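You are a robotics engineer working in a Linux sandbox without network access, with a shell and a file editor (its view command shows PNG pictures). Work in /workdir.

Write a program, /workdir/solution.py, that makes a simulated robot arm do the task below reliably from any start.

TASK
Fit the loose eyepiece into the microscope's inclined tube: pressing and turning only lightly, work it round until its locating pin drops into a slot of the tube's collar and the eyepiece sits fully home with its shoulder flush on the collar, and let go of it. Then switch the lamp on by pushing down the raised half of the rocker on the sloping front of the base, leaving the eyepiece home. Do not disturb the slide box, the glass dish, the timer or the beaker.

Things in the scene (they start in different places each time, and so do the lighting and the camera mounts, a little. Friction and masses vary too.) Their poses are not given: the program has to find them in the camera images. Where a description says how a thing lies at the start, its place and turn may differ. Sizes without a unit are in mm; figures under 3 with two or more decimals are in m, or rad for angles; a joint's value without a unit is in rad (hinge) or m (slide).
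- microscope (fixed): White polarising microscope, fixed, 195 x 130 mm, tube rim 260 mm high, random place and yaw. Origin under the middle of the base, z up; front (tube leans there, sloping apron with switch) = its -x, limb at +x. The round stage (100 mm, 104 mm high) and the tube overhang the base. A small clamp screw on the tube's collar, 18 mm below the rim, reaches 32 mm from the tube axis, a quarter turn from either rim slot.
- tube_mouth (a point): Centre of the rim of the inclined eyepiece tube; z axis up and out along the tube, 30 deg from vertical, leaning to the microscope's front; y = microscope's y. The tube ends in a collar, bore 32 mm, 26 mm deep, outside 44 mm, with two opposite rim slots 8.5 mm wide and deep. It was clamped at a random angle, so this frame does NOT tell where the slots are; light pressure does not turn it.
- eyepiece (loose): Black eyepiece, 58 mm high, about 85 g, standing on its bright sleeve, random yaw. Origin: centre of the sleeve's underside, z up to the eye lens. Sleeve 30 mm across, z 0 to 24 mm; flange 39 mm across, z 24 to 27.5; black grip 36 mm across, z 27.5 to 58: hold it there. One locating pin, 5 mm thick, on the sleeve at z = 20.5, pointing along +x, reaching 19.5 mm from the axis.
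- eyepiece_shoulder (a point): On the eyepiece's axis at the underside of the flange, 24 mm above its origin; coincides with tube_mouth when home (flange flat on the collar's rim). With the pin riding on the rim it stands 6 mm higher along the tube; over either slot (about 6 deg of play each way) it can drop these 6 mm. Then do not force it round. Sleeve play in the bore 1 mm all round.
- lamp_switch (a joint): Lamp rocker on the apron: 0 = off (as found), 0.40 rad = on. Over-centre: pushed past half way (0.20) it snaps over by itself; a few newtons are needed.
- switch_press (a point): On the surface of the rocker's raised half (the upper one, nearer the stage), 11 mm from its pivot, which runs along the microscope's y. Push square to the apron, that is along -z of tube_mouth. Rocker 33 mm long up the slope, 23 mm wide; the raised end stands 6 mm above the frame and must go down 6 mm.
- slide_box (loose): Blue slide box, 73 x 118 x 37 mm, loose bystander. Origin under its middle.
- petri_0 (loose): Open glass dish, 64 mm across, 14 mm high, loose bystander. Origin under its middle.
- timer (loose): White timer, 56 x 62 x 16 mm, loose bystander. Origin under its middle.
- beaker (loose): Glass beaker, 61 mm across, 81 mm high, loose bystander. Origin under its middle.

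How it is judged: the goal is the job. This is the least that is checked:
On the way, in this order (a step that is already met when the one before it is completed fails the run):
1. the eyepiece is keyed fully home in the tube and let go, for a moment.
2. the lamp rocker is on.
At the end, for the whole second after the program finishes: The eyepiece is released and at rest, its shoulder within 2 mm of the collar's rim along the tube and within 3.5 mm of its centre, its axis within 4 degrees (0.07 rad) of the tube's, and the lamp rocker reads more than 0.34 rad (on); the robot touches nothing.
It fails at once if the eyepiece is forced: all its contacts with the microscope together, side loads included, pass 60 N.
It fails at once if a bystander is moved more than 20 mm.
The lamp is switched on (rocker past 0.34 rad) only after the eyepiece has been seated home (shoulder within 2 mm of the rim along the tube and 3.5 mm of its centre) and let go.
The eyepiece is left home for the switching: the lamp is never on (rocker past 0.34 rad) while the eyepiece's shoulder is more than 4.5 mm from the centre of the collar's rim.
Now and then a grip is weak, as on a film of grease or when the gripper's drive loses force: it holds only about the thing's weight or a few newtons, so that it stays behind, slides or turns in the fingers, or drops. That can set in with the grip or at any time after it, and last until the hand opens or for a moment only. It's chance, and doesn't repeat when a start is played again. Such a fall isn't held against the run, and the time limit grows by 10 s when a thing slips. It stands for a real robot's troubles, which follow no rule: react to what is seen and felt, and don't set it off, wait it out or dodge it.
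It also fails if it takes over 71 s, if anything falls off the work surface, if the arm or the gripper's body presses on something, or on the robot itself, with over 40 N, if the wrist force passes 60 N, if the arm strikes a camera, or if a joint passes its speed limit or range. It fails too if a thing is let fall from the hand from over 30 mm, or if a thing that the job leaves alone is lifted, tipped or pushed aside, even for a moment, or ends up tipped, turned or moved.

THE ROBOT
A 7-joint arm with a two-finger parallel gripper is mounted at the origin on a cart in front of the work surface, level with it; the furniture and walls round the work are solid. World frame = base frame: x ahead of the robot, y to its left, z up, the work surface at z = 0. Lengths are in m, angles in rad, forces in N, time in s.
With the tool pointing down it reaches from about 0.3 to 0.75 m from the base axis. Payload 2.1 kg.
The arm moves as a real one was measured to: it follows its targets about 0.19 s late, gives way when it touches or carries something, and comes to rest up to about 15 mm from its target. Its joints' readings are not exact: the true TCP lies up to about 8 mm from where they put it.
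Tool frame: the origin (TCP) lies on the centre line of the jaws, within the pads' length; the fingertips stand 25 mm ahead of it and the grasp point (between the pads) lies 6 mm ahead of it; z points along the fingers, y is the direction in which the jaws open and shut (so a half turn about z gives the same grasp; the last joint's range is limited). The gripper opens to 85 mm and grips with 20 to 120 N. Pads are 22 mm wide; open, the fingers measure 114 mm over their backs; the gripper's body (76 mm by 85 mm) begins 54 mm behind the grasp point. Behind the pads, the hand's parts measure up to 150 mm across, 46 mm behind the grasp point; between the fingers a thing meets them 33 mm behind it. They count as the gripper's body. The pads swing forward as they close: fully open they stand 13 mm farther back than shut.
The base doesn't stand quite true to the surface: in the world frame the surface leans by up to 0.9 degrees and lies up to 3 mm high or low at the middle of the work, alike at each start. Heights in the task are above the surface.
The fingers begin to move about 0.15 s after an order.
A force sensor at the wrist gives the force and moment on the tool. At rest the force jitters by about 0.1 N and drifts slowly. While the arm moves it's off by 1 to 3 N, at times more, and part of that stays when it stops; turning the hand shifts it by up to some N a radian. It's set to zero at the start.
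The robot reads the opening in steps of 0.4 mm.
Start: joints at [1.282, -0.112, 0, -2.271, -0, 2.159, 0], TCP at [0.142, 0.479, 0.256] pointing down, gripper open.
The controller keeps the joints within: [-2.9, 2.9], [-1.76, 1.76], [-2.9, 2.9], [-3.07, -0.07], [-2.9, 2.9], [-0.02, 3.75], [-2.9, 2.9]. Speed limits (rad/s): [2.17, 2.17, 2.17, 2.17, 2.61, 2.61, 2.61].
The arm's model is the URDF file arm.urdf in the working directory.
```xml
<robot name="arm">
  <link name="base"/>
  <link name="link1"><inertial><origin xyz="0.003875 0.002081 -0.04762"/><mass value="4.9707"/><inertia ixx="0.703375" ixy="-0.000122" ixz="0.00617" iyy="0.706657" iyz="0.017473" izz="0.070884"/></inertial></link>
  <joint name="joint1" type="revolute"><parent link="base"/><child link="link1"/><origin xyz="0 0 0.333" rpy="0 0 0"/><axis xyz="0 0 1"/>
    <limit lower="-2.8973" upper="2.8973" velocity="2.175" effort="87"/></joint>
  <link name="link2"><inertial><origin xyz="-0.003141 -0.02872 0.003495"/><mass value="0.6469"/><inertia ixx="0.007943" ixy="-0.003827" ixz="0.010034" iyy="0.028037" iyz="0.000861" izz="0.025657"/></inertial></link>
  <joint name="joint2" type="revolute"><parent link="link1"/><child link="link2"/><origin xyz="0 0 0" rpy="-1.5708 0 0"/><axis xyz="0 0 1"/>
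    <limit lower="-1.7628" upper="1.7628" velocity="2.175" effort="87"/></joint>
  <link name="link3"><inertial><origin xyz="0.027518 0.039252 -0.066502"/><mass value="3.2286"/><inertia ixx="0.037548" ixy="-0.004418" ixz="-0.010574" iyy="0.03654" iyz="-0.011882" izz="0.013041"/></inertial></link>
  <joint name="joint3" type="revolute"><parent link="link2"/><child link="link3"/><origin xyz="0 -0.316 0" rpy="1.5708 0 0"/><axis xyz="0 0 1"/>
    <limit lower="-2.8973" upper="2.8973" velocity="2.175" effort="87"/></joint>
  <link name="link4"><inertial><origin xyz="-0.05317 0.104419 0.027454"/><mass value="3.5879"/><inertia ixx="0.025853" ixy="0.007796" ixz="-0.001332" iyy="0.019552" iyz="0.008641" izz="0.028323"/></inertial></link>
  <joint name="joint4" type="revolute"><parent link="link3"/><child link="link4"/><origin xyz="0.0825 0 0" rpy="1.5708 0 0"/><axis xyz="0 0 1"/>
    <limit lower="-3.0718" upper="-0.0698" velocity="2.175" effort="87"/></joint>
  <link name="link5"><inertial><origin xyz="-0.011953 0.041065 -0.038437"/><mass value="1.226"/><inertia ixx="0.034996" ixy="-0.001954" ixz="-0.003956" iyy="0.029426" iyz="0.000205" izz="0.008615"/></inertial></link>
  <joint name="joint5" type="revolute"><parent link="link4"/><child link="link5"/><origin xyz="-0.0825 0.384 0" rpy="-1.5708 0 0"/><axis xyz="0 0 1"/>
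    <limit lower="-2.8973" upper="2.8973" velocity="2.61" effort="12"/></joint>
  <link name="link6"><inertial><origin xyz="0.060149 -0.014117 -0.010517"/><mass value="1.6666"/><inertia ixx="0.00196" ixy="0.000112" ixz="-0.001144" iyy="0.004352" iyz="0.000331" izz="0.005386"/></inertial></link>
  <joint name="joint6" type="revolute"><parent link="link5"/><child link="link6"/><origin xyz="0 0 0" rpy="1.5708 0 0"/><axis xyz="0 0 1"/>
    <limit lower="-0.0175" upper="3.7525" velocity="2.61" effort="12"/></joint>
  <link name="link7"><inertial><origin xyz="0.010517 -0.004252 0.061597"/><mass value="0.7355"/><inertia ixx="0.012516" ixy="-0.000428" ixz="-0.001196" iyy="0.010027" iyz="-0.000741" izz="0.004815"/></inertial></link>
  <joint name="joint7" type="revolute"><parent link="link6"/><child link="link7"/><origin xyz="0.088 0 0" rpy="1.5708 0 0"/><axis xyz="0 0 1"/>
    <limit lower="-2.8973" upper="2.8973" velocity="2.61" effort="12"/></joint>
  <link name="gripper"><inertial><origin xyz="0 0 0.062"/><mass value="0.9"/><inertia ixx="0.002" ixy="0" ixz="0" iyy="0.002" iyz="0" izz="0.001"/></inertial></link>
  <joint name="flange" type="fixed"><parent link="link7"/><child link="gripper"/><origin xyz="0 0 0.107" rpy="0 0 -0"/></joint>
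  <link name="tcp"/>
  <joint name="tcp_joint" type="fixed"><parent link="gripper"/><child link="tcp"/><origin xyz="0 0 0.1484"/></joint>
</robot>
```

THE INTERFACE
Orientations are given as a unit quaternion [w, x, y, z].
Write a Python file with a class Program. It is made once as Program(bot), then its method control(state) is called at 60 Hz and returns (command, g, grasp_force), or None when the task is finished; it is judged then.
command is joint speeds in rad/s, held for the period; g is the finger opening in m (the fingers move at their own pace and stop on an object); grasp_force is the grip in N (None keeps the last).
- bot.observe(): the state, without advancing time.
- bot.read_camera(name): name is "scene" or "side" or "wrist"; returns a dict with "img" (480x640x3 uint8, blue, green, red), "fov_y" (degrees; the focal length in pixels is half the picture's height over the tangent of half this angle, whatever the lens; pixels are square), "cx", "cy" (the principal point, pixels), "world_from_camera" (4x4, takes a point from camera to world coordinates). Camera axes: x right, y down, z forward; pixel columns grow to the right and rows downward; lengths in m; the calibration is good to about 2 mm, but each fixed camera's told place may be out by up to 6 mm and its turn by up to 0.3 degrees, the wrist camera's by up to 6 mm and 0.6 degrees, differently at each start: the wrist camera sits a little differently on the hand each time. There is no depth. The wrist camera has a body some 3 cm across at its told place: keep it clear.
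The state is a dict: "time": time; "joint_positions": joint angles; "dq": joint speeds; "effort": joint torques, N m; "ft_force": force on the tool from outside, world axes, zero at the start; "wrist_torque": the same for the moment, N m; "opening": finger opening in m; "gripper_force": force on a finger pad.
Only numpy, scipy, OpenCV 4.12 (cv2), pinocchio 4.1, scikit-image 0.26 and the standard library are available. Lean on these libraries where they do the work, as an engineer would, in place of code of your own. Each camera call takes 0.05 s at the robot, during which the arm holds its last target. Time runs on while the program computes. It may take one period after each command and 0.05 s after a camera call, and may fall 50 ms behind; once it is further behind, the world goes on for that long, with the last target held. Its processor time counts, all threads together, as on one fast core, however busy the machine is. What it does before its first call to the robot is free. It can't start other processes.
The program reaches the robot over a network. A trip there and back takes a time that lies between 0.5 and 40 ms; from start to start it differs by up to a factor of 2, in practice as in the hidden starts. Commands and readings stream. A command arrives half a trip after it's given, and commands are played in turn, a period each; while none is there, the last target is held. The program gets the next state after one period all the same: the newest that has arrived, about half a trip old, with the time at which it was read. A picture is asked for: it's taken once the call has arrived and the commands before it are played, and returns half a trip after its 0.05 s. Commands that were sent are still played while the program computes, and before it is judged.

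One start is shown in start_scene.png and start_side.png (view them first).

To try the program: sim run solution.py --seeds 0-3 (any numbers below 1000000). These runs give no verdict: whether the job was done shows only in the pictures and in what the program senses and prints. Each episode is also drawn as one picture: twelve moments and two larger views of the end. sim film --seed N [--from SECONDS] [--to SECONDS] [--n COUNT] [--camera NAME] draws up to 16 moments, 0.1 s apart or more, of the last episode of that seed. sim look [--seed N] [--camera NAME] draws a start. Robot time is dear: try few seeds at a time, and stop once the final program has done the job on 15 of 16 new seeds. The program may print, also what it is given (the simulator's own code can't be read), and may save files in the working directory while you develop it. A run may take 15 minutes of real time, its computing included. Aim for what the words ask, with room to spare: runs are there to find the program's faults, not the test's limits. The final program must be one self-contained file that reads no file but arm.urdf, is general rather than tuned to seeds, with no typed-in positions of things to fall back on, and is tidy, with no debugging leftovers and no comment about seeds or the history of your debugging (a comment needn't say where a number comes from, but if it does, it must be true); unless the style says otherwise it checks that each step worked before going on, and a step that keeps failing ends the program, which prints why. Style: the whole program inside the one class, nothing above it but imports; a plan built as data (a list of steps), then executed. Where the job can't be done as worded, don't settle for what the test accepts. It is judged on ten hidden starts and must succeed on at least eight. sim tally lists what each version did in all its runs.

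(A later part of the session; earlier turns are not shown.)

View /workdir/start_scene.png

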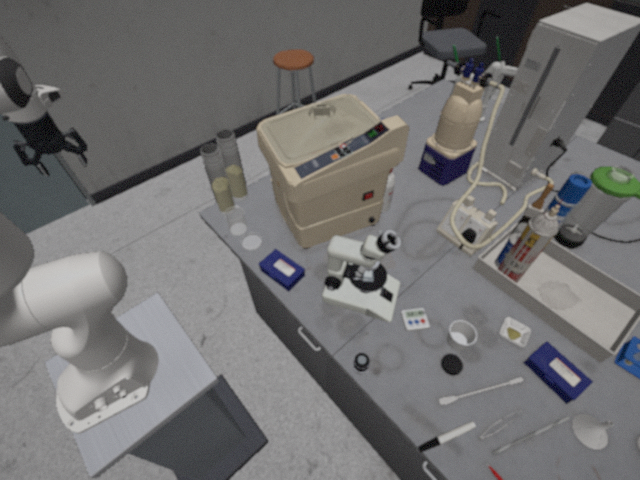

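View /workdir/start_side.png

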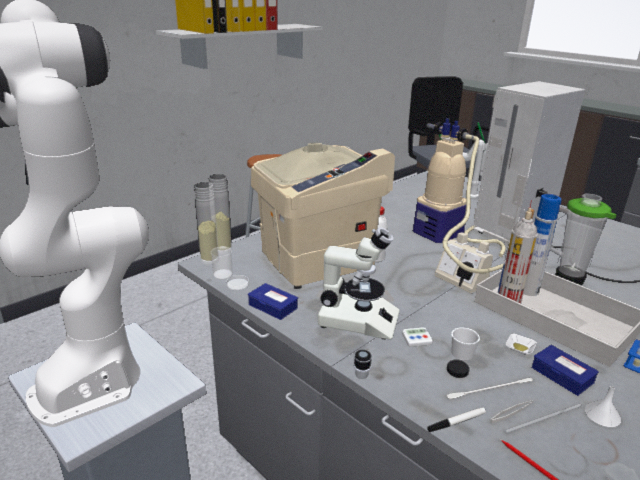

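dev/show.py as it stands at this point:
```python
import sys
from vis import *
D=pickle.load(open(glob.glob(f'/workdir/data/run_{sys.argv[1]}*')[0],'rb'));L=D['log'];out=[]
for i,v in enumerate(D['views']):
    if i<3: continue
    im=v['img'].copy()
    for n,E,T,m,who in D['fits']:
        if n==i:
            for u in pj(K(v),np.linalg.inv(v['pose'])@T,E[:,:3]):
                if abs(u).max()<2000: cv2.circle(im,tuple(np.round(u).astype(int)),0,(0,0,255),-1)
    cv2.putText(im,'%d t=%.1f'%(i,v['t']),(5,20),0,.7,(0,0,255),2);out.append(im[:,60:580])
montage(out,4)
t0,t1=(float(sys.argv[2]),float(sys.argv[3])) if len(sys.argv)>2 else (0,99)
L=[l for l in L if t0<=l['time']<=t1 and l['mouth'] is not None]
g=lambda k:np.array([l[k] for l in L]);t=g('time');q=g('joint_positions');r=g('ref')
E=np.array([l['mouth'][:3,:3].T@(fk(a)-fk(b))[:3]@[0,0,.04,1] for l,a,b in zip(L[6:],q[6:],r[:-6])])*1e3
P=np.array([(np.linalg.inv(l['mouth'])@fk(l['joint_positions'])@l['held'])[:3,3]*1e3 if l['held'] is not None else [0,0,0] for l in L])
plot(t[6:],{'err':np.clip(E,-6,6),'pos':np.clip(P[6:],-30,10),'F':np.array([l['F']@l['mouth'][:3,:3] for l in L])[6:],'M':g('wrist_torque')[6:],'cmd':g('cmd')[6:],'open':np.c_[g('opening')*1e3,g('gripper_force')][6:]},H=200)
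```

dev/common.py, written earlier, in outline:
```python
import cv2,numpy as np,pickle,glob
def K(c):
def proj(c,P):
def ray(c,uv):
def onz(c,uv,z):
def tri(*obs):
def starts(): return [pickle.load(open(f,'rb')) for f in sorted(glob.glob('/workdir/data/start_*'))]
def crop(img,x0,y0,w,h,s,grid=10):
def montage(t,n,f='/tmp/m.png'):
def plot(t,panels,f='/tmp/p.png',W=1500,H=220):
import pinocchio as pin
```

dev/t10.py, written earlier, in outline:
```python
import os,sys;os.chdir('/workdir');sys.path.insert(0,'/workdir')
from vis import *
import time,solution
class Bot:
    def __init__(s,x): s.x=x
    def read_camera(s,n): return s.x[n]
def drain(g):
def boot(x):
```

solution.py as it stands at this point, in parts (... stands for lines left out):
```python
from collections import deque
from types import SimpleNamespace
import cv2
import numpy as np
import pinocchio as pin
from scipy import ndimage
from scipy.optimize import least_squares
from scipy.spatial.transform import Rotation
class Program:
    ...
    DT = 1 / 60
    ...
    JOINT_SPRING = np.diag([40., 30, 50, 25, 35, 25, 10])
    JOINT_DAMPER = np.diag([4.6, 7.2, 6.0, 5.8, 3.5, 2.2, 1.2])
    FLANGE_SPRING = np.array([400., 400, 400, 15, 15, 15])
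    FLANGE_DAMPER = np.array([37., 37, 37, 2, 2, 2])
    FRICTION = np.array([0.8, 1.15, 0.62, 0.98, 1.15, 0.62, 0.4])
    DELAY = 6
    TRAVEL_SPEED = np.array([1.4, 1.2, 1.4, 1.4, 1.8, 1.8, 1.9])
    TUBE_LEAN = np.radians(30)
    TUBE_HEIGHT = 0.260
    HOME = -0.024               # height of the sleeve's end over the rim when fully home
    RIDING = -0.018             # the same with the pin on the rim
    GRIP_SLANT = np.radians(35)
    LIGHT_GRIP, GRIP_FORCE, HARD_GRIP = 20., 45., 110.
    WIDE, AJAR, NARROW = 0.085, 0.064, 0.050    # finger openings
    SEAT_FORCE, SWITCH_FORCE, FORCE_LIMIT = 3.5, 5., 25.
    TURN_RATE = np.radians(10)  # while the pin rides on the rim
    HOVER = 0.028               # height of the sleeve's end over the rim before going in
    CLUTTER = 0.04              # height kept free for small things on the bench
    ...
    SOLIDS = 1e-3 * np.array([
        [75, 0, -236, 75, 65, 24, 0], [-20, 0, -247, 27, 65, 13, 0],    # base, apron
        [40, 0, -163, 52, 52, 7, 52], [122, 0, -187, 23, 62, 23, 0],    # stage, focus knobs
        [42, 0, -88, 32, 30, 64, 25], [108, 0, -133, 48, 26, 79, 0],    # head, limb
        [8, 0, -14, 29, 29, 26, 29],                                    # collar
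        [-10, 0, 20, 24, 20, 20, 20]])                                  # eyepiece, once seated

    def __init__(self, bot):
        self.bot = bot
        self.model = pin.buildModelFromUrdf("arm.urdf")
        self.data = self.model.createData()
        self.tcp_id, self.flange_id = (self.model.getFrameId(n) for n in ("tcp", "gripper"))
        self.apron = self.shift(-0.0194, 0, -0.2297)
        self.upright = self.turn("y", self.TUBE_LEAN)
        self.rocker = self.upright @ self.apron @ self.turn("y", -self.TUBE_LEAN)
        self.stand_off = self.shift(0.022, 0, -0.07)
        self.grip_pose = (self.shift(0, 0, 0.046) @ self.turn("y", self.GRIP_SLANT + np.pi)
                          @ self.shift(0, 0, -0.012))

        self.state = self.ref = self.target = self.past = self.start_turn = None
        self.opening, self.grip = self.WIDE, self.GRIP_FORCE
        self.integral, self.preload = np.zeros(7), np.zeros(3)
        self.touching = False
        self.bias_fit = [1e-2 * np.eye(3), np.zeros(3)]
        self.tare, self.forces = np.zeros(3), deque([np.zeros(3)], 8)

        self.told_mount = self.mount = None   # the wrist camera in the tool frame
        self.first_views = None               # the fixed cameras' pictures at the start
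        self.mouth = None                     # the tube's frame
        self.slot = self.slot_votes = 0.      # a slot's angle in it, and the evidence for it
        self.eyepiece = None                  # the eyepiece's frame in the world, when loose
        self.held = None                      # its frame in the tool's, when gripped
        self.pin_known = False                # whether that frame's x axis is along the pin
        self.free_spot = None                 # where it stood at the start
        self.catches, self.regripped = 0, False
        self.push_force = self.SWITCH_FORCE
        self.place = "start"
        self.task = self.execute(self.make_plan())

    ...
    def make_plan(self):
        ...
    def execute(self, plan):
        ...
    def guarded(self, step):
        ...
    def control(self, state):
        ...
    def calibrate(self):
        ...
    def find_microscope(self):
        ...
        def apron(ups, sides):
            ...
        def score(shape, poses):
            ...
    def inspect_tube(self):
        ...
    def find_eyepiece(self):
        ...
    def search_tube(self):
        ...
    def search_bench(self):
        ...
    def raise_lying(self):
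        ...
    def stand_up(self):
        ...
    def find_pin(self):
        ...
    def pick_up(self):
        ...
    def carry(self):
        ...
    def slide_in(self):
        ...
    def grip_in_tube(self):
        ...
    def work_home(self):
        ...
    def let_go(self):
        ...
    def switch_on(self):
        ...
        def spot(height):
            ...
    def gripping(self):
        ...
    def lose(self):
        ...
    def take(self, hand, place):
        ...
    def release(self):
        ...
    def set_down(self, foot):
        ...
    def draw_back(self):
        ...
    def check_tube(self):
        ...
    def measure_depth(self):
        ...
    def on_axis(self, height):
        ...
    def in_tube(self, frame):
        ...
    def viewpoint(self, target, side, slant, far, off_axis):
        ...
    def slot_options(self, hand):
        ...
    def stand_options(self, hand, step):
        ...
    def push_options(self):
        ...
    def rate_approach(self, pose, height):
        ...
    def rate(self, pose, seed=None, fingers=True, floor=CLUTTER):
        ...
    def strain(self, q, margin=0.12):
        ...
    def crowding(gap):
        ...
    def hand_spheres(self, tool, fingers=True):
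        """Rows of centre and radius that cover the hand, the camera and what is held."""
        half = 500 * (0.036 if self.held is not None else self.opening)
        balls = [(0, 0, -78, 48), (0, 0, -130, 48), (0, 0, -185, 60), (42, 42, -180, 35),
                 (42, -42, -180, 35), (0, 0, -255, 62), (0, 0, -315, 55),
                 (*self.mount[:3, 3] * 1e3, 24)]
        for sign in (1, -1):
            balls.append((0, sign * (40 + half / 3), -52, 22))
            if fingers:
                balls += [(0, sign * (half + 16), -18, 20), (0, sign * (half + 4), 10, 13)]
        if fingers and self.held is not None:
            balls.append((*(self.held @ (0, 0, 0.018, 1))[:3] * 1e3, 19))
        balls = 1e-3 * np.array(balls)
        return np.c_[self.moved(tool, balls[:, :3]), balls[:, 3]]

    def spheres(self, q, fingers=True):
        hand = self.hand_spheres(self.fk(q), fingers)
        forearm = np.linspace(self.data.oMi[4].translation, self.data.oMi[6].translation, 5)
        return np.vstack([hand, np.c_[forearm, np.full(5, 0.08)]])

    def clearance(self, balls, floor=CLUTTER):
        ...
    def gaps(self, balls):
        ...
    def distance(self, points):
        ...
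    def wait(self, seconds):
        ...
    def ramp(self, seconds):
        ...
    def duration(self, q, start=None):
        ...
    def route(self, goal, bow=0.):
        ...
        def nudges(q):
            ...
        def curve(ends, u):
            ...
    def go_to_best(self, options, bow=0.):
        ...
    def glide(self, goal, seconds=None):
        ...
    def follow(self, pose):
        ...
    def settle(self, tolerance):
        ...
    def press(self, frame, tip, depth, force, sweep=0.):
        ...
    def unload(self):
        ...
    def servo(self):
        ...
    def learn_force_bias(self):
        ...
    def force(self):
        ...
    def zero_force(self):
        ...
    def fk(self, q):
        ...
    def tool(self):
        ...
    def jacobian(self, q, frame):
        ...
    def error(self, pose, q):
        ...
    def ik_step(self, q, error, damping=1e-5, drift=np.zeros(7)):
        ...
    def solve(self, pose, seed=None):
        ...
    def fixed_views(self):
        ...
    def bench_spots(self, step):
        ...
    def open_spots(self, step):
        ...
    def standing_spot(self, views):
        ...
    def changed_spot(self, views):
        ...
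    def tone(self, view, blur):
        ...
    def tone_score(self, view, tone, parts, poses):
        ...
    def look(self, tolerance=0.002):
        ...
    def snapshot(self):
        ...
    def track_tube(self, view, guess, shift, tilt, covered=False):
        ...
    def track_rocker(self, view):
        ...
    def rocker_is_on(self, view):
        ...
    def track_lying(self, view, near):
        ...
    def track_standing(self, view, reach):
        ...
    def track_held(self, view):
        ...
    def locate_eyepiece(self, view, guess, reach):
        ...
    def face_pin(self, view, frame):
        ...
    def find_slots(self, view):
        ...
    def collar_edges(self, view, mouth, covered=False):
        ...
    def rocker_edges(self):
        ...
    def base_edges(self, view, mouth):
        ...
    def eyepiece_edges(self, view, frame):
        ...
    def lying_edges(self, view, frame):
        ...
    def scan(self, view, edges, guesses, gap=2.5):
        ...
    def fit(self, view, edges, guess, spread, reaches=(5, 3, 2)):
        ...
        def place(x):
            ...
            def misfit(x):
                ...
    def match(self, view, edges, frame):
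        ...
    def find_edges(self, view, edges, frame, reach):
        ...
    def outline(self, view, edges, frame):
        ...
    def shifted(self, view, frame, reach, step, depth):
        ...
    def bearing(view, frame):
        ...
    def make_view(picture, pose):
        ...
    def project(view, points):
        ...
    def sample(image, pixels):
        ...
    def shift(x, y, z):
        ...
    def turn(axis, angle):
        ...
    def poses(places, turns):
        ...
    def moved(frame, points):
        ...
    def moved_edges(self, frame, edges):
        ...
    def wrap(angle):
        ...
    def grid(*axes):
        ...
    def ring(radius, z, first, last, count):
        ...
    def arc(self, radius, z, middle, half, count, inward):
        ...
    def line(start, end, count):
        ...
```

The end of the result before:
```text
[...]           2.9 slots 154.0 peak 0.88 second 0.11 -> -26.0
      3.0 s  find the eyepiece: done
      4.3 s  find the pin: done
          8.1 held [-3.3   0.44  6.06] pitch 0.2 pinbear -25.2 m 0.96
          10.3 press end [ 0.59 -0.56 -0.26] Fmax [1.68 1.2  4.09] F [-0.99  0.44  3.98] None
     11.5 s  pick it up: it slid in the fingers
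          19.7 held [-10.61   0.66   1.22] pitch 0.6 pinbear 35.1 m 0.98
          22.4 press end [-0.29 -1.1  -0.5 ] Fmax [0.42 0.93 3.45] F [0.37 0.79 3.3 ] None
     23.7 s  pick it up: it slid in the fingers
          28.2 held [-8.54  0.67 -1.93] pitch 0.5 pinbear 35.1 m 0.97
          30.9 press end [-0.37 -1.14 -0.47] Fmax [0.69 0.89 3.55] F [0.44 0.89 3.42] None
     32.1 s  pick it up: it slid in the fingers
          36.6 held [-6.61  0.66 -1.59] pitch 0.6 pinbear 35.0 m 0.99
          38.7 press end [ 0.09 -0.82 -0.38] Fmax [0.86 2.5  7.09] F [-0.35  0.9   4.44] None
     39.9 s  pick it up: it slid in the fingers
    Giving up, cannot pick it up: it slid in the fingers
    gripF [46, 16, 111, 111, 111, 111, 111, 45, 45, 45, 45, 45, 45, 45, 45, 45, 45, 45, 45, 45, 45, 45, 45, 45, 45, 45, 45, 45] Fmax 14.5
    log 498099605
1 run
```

```bash
cd /workdir/dev; python3 show.py 498099605 4 24; python3 -c "
from common import *
D=pickle.load(open('../data/run_183076090.pkl','rb'));V=D['views'];print([round(v['t'],1) for v in V])
montage([crop(V[3]['img'],220,250,160,160,5),crop([v for v in V if 15.2<v['t']<15.5][0]['img'],270,90,160,160,5)],2,'/tmp/m2.png')"
```

View /tmp/m.png

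View /tmp/p.png

View /tmp/m2.png

```text
[0.0, 0.1, 0.1, 2.8, 4.8, 5.5, 8.3, 9.0, 9.6, 12.4, 15.3, 16.3, 16.8, 19.4, 20.9, 23.1, 27.0]
```

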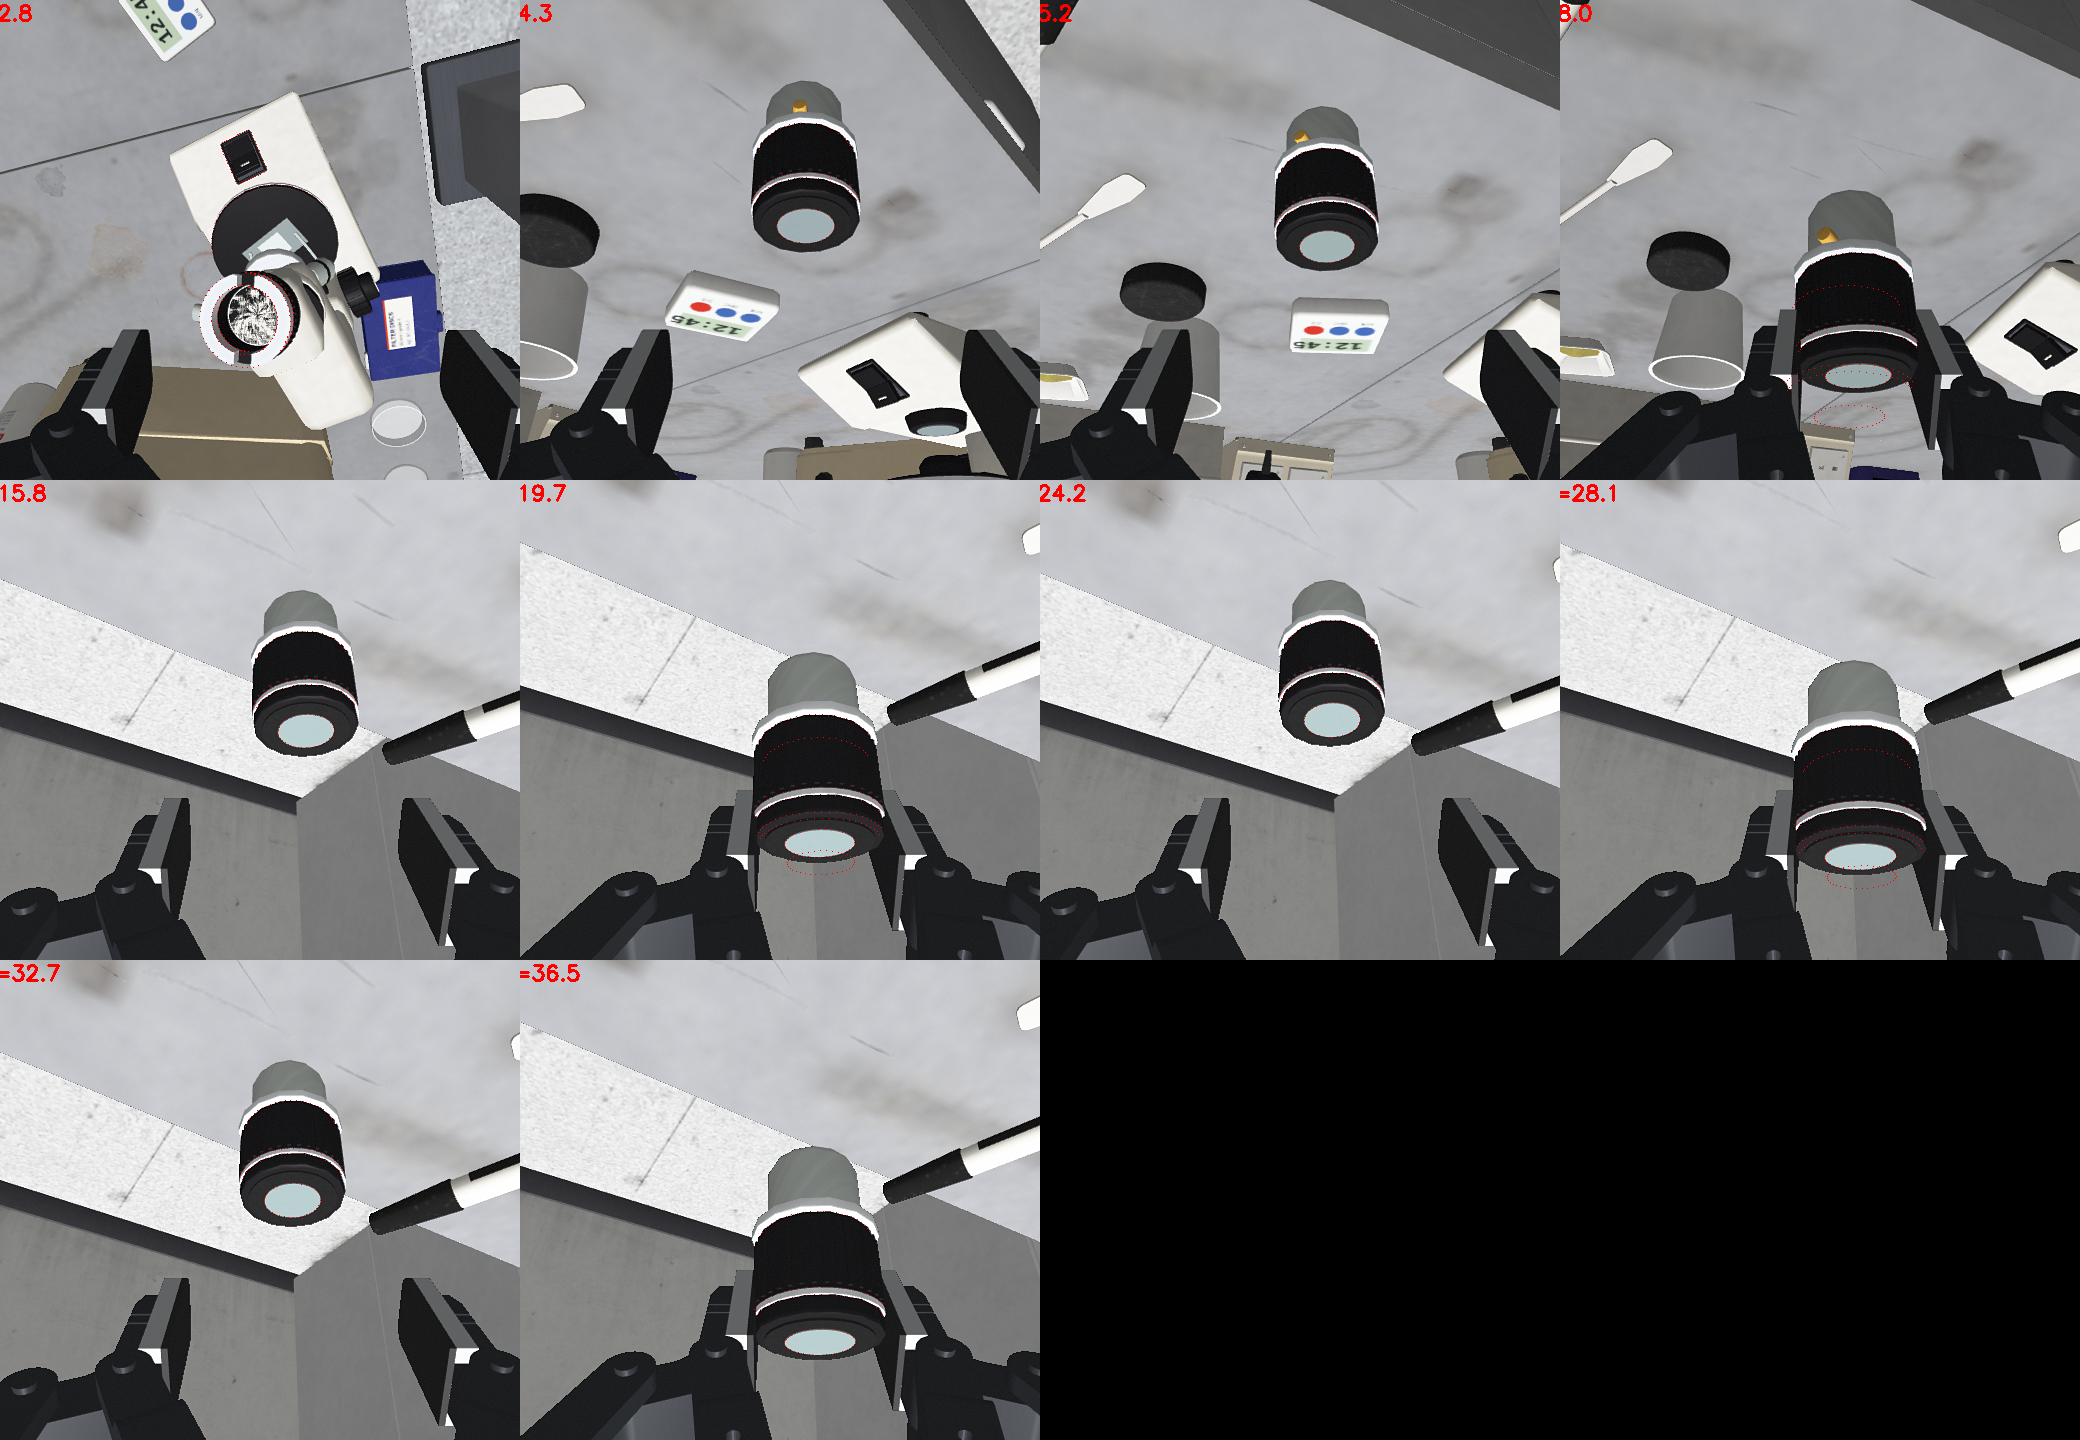

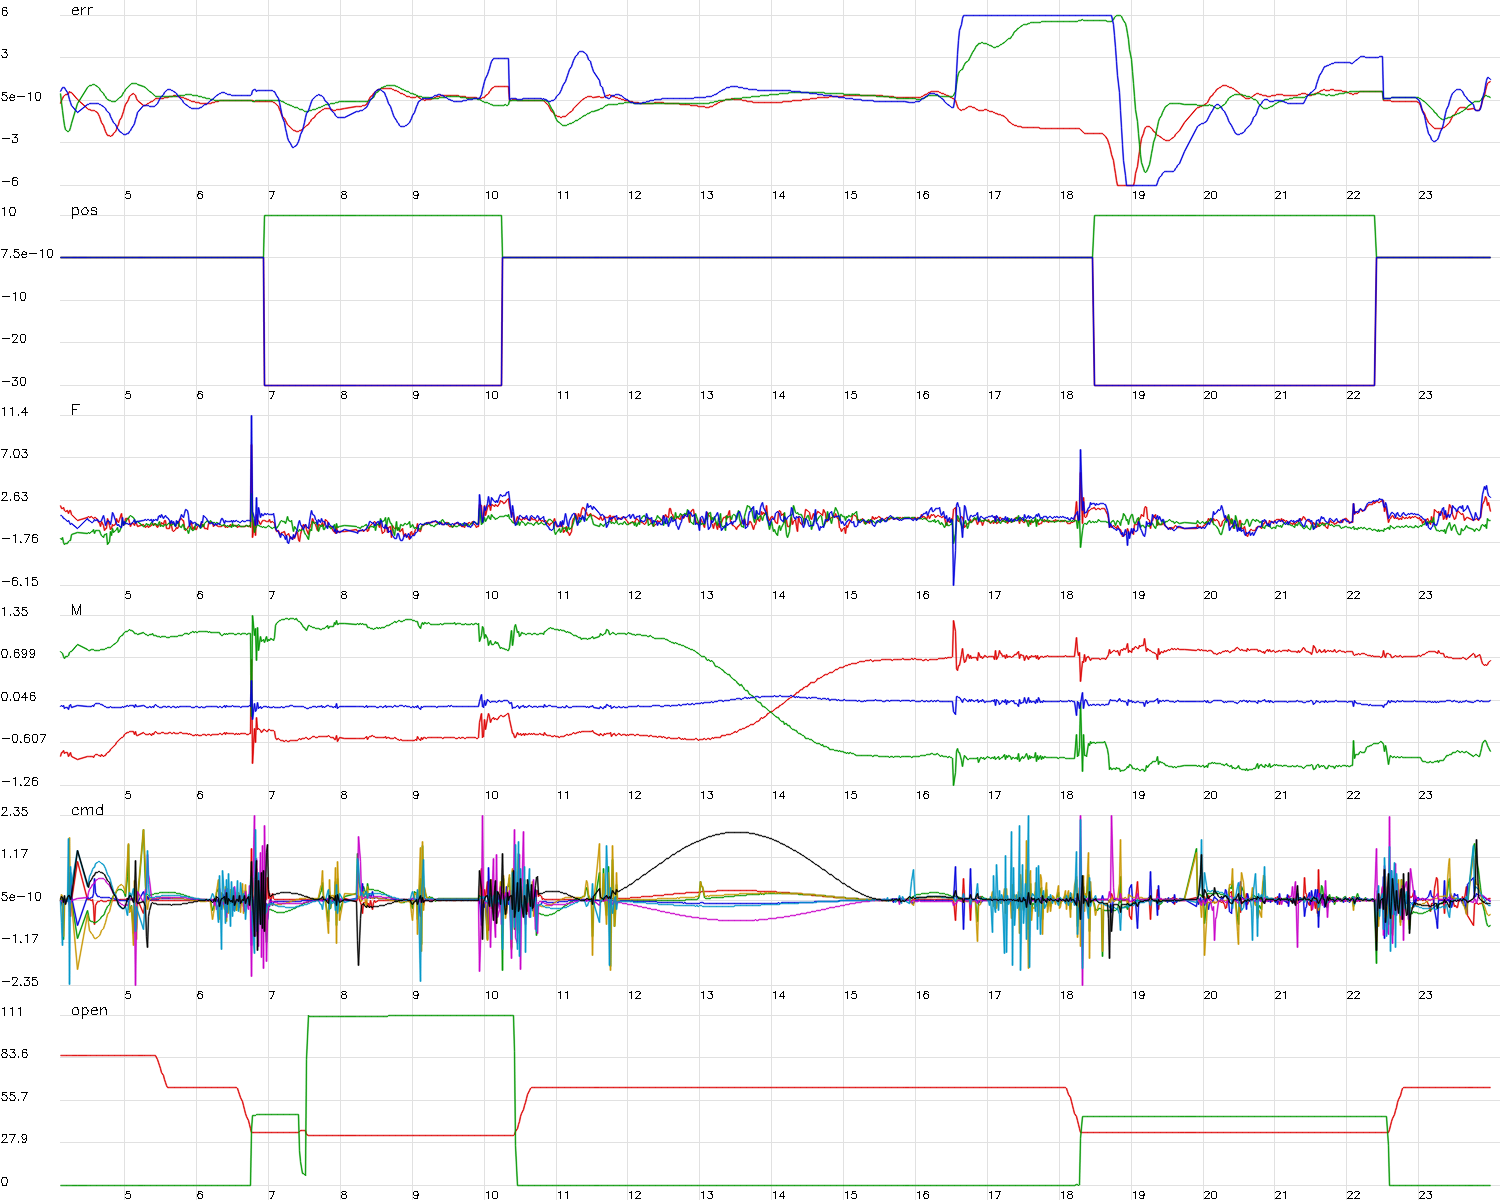

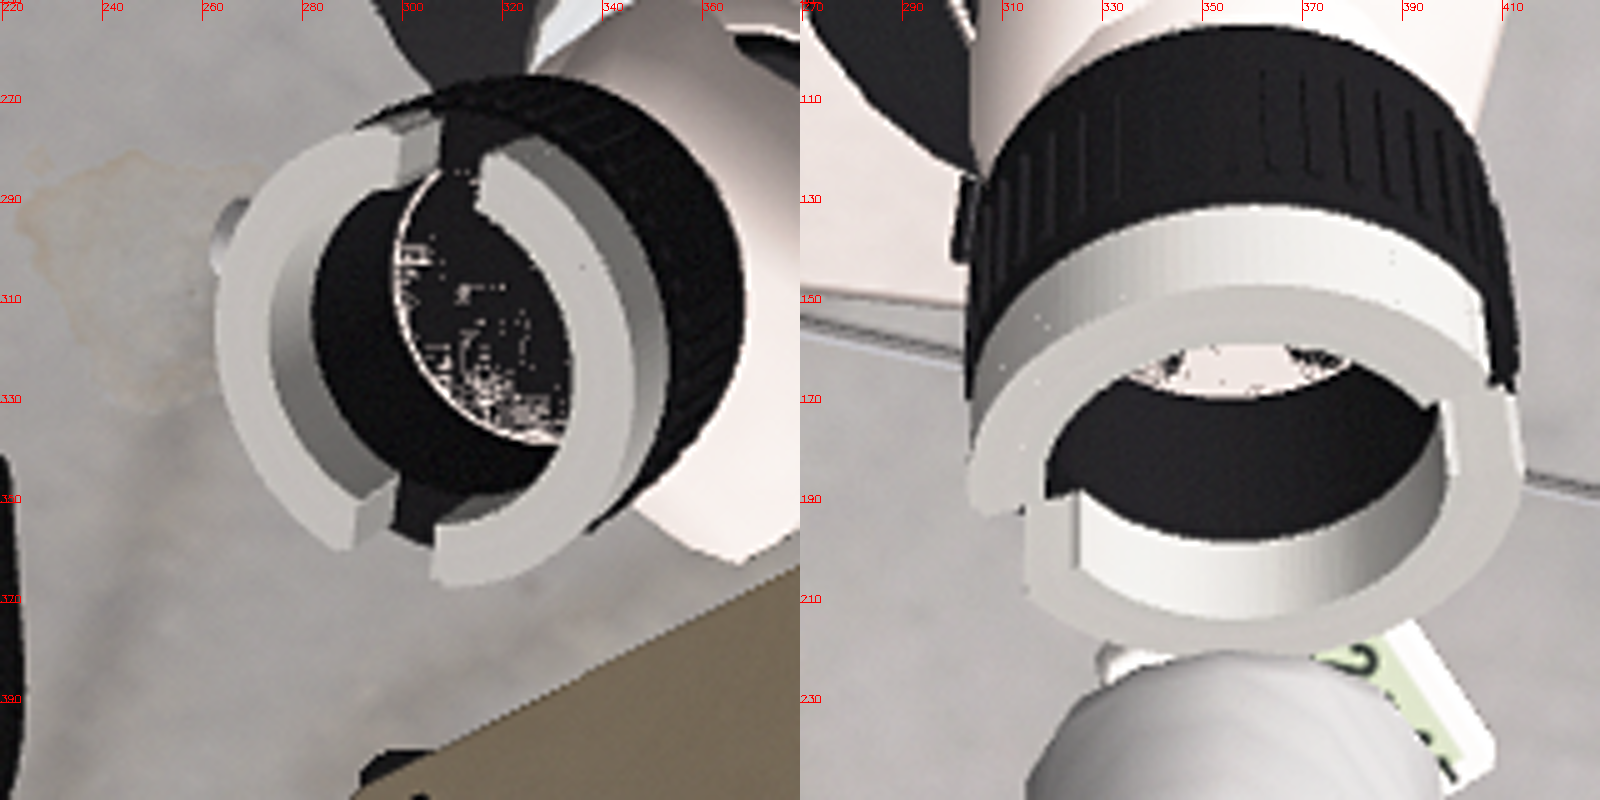

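```bash
cd /workdir; python3 - <<'E'
exec(open('/workdir/dev/ed.py').read())
rep('''
    def __init__(self, bot):''','''
    # Spheres round the arm's outer links: joint number, then centre in its frame and radius.
    LINKS = [(joint, 1e-3 * np.array(balls)) for joint, balls in (
        (4, [(0, 0, 0, 80), (0, 0, 60, 75), (-82, 80, 0, 75)]),
        (5, [(0, 0, -240, 72), (0, 45, -180, 66), (0, 80, -120, 52), (0, 88, -60, 55),
             (0, 80, 0, 68), (0, 30, 0, 68)]),
        (6, [(0, 0, -5, 68), (88, 40, 0, 62), (88, -10, 0, 60)]))]

    def __init__(self, bot):''')
rep('''        balls = [(0, 0, -78, 48), (0, 0, -130, 48), (0, 0, -185, 60), (42, 42, -180, 35),
                 (42, -42, -180, 35), (0, 0, -255, 62), (0, 0, -315, 55),
''','''        balls = [(0, 0, -78, 48), (0, 0, -130, 48), (0, 0, -180, 60), (50, 50, -172, 38),
''')
rep('''        forearm = np.linspace(self.data.oMi[4].translation, self.data.oMi[6].translation, 5)
        return np.vstack([hand, np.c_[forearm, np.full(5, 0.08)]])''','''        return np.vstack([hand] + [np.c_[self.moved(self.data.oMi[joint].homogeneous, balls[:, :3]), balls[:, 3]]
                                   for joint, balls in self.LINKS])''')
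save()
E
cat > dev/t14.py <<'E'
from t10 import *
p,_=boot(starts()[0])
for f in sorted(glob.glob('data/run_*'),key=os.path.getmtime):
    D=pickle.load(open(f,'rb'));L=[l for l in D['log'] if l['mouth'] is not None];p.opening=0;p.place='x'
    G=[];E=[]
    for i,l in enumerate(L):
        if i<200: continue
        p.mouth=l['mouth'];G.append(p.gaps(p.spheres(l['joint_positions'],False)));E.append(np.linalg.norm((fk(l['joint_positions'])-fk(L[i-6]['ref']))[:3,3]))
    E0=max(np.linalg.norm((fk(L[i]['joint_positions'])-fk(L[i-6]['ref']))[:3,3]) for i in range(6,200))
    G=np.array(G);i,k=np.unravel_index(G[:,7:].argmin(),G[:,7:].shape);j,m=np.unravel_index(G[:,:7].argmin(),G[:,:7].shape)
    print(f[9:18],'arm gap %.0f ball %d t %.1f | hand gap %.0f ball %d t %.1f | track err first %.0f later %.0f at %.1f'%(G[i,7+k]*1e3,k,L[200+i]['time'],G[j,m]*1e3,m,L[200+j]['time'],E0*1e3,max(E)*1e3,L[200+np.argmax(E)]['time']))
    if '498099605' in f:
        i=[n for n,l in enumerate(L) if l['time']>17.5][0];print((G[i-200]*1e3).round(),L[i]['joint_positions'])
E
cd dev; python3 t14.py; cd ..; sim film --seed 12 --from 16.2 --to 17.5 --n 2 --camera side
```

```text
768380509 arm gap -3 ball 7 t 9.0 | hand gap 19 ball 0 t 24.6 | track err first 6 later 6 at 4.1
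332570347 arm gap 24 ball 7 t 10.3 | hand gap 13 ball 2 t 10.3 | track err first 6 later 6 at 4.0
332541787 arm gap 41 ball 7 t 37.8 | hand gap 11 ball 0 t 37.8 | track err first 9 later 9 at 3.8
226443643 arm gap 101 ball 11 t 13.8 | hand gap 43 ball 0 t 13.7 | track err first 7 later 12 at 11.8
492135136 arm gap 79 ball 7 t 9.7 | hand gap 38 ball 6 t 9.6 | track err first 10 later 12 at 15.6
545654356 arm gap 21 ball 7 t 18.8 | hand gap 13 ball 0 t 18.8 | track err first 8 later 7 at 8.3
447719267 arm gap 39 ball 8 t 7.4 | hand gap 19 ball 0 t 21.3 | track err first 6 later 5 at 18.2
177169130 arm gap 7 ball 7 t 11.9 | hand gap 20 ball 0 t 26.3 | track err first 9 later 8 at 3.7
466077921 arm gap 18 ball 7 t 9.0 | hand gap 19 ball 0 t 28.6 | track err first 6 later 5 at 3.7
806423075 arm gap 21 ball 7 t 19.5 | hand gap 12 ball 0 t 19.5 | track err first 7 later 6 at 3.9
363772927 arm gap 63 ball 7 t 20.2 | hand gap 8 ball 0 t 20.6 | track err first 9 later 8 at 3.8
732765770 arm gap 55 ball 7 t 20.2 | hand gap 20 ball 0 t 20.2 | track err first 6 later 5 at 17.1
519161580 arm gap 55 ball 7 t 20.2 | hand gap 20 ball 0 t 20.3 | track err first 6 later 8 at 17.1
933714140 arm gap 21 ball 7 t 22.3 | hand gap 13 ball 0 t 22.3 | track err first 8 later 6 at 8.4
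119704382 arm gap 63 ball 7 t 30.4 | hand gap 8 ball 0 t 30.4 | track err first 9 later 8 at 3.8
464683628 arm gap 22 ball 7 t 20.8 | hand gap 12 ball 0 t 20.8 | track err first 7 later 6 at 3.8
183076090 arm gap 54 ball 7 t 25.3 | hand gap 20 ball 0 t 25.3 | track err first 6 later 4 at 11.7
498099605 arm gap -34 ball 7 t 16.5 | hand gap 75 ball 4 t 14.5 | track err first 6 later 13 at 27.4
[133. 135.  98. 117. 113. 131. 186. 296. 324. 231. 178. 109.  54.  -2. -29.  17.  41.  70.  78.] [-0.5696  0.7892 -0.1198 -1.5107 -0.549   1.9809  2.2697]
picture: /workdir/pics/part_2_12.png
```

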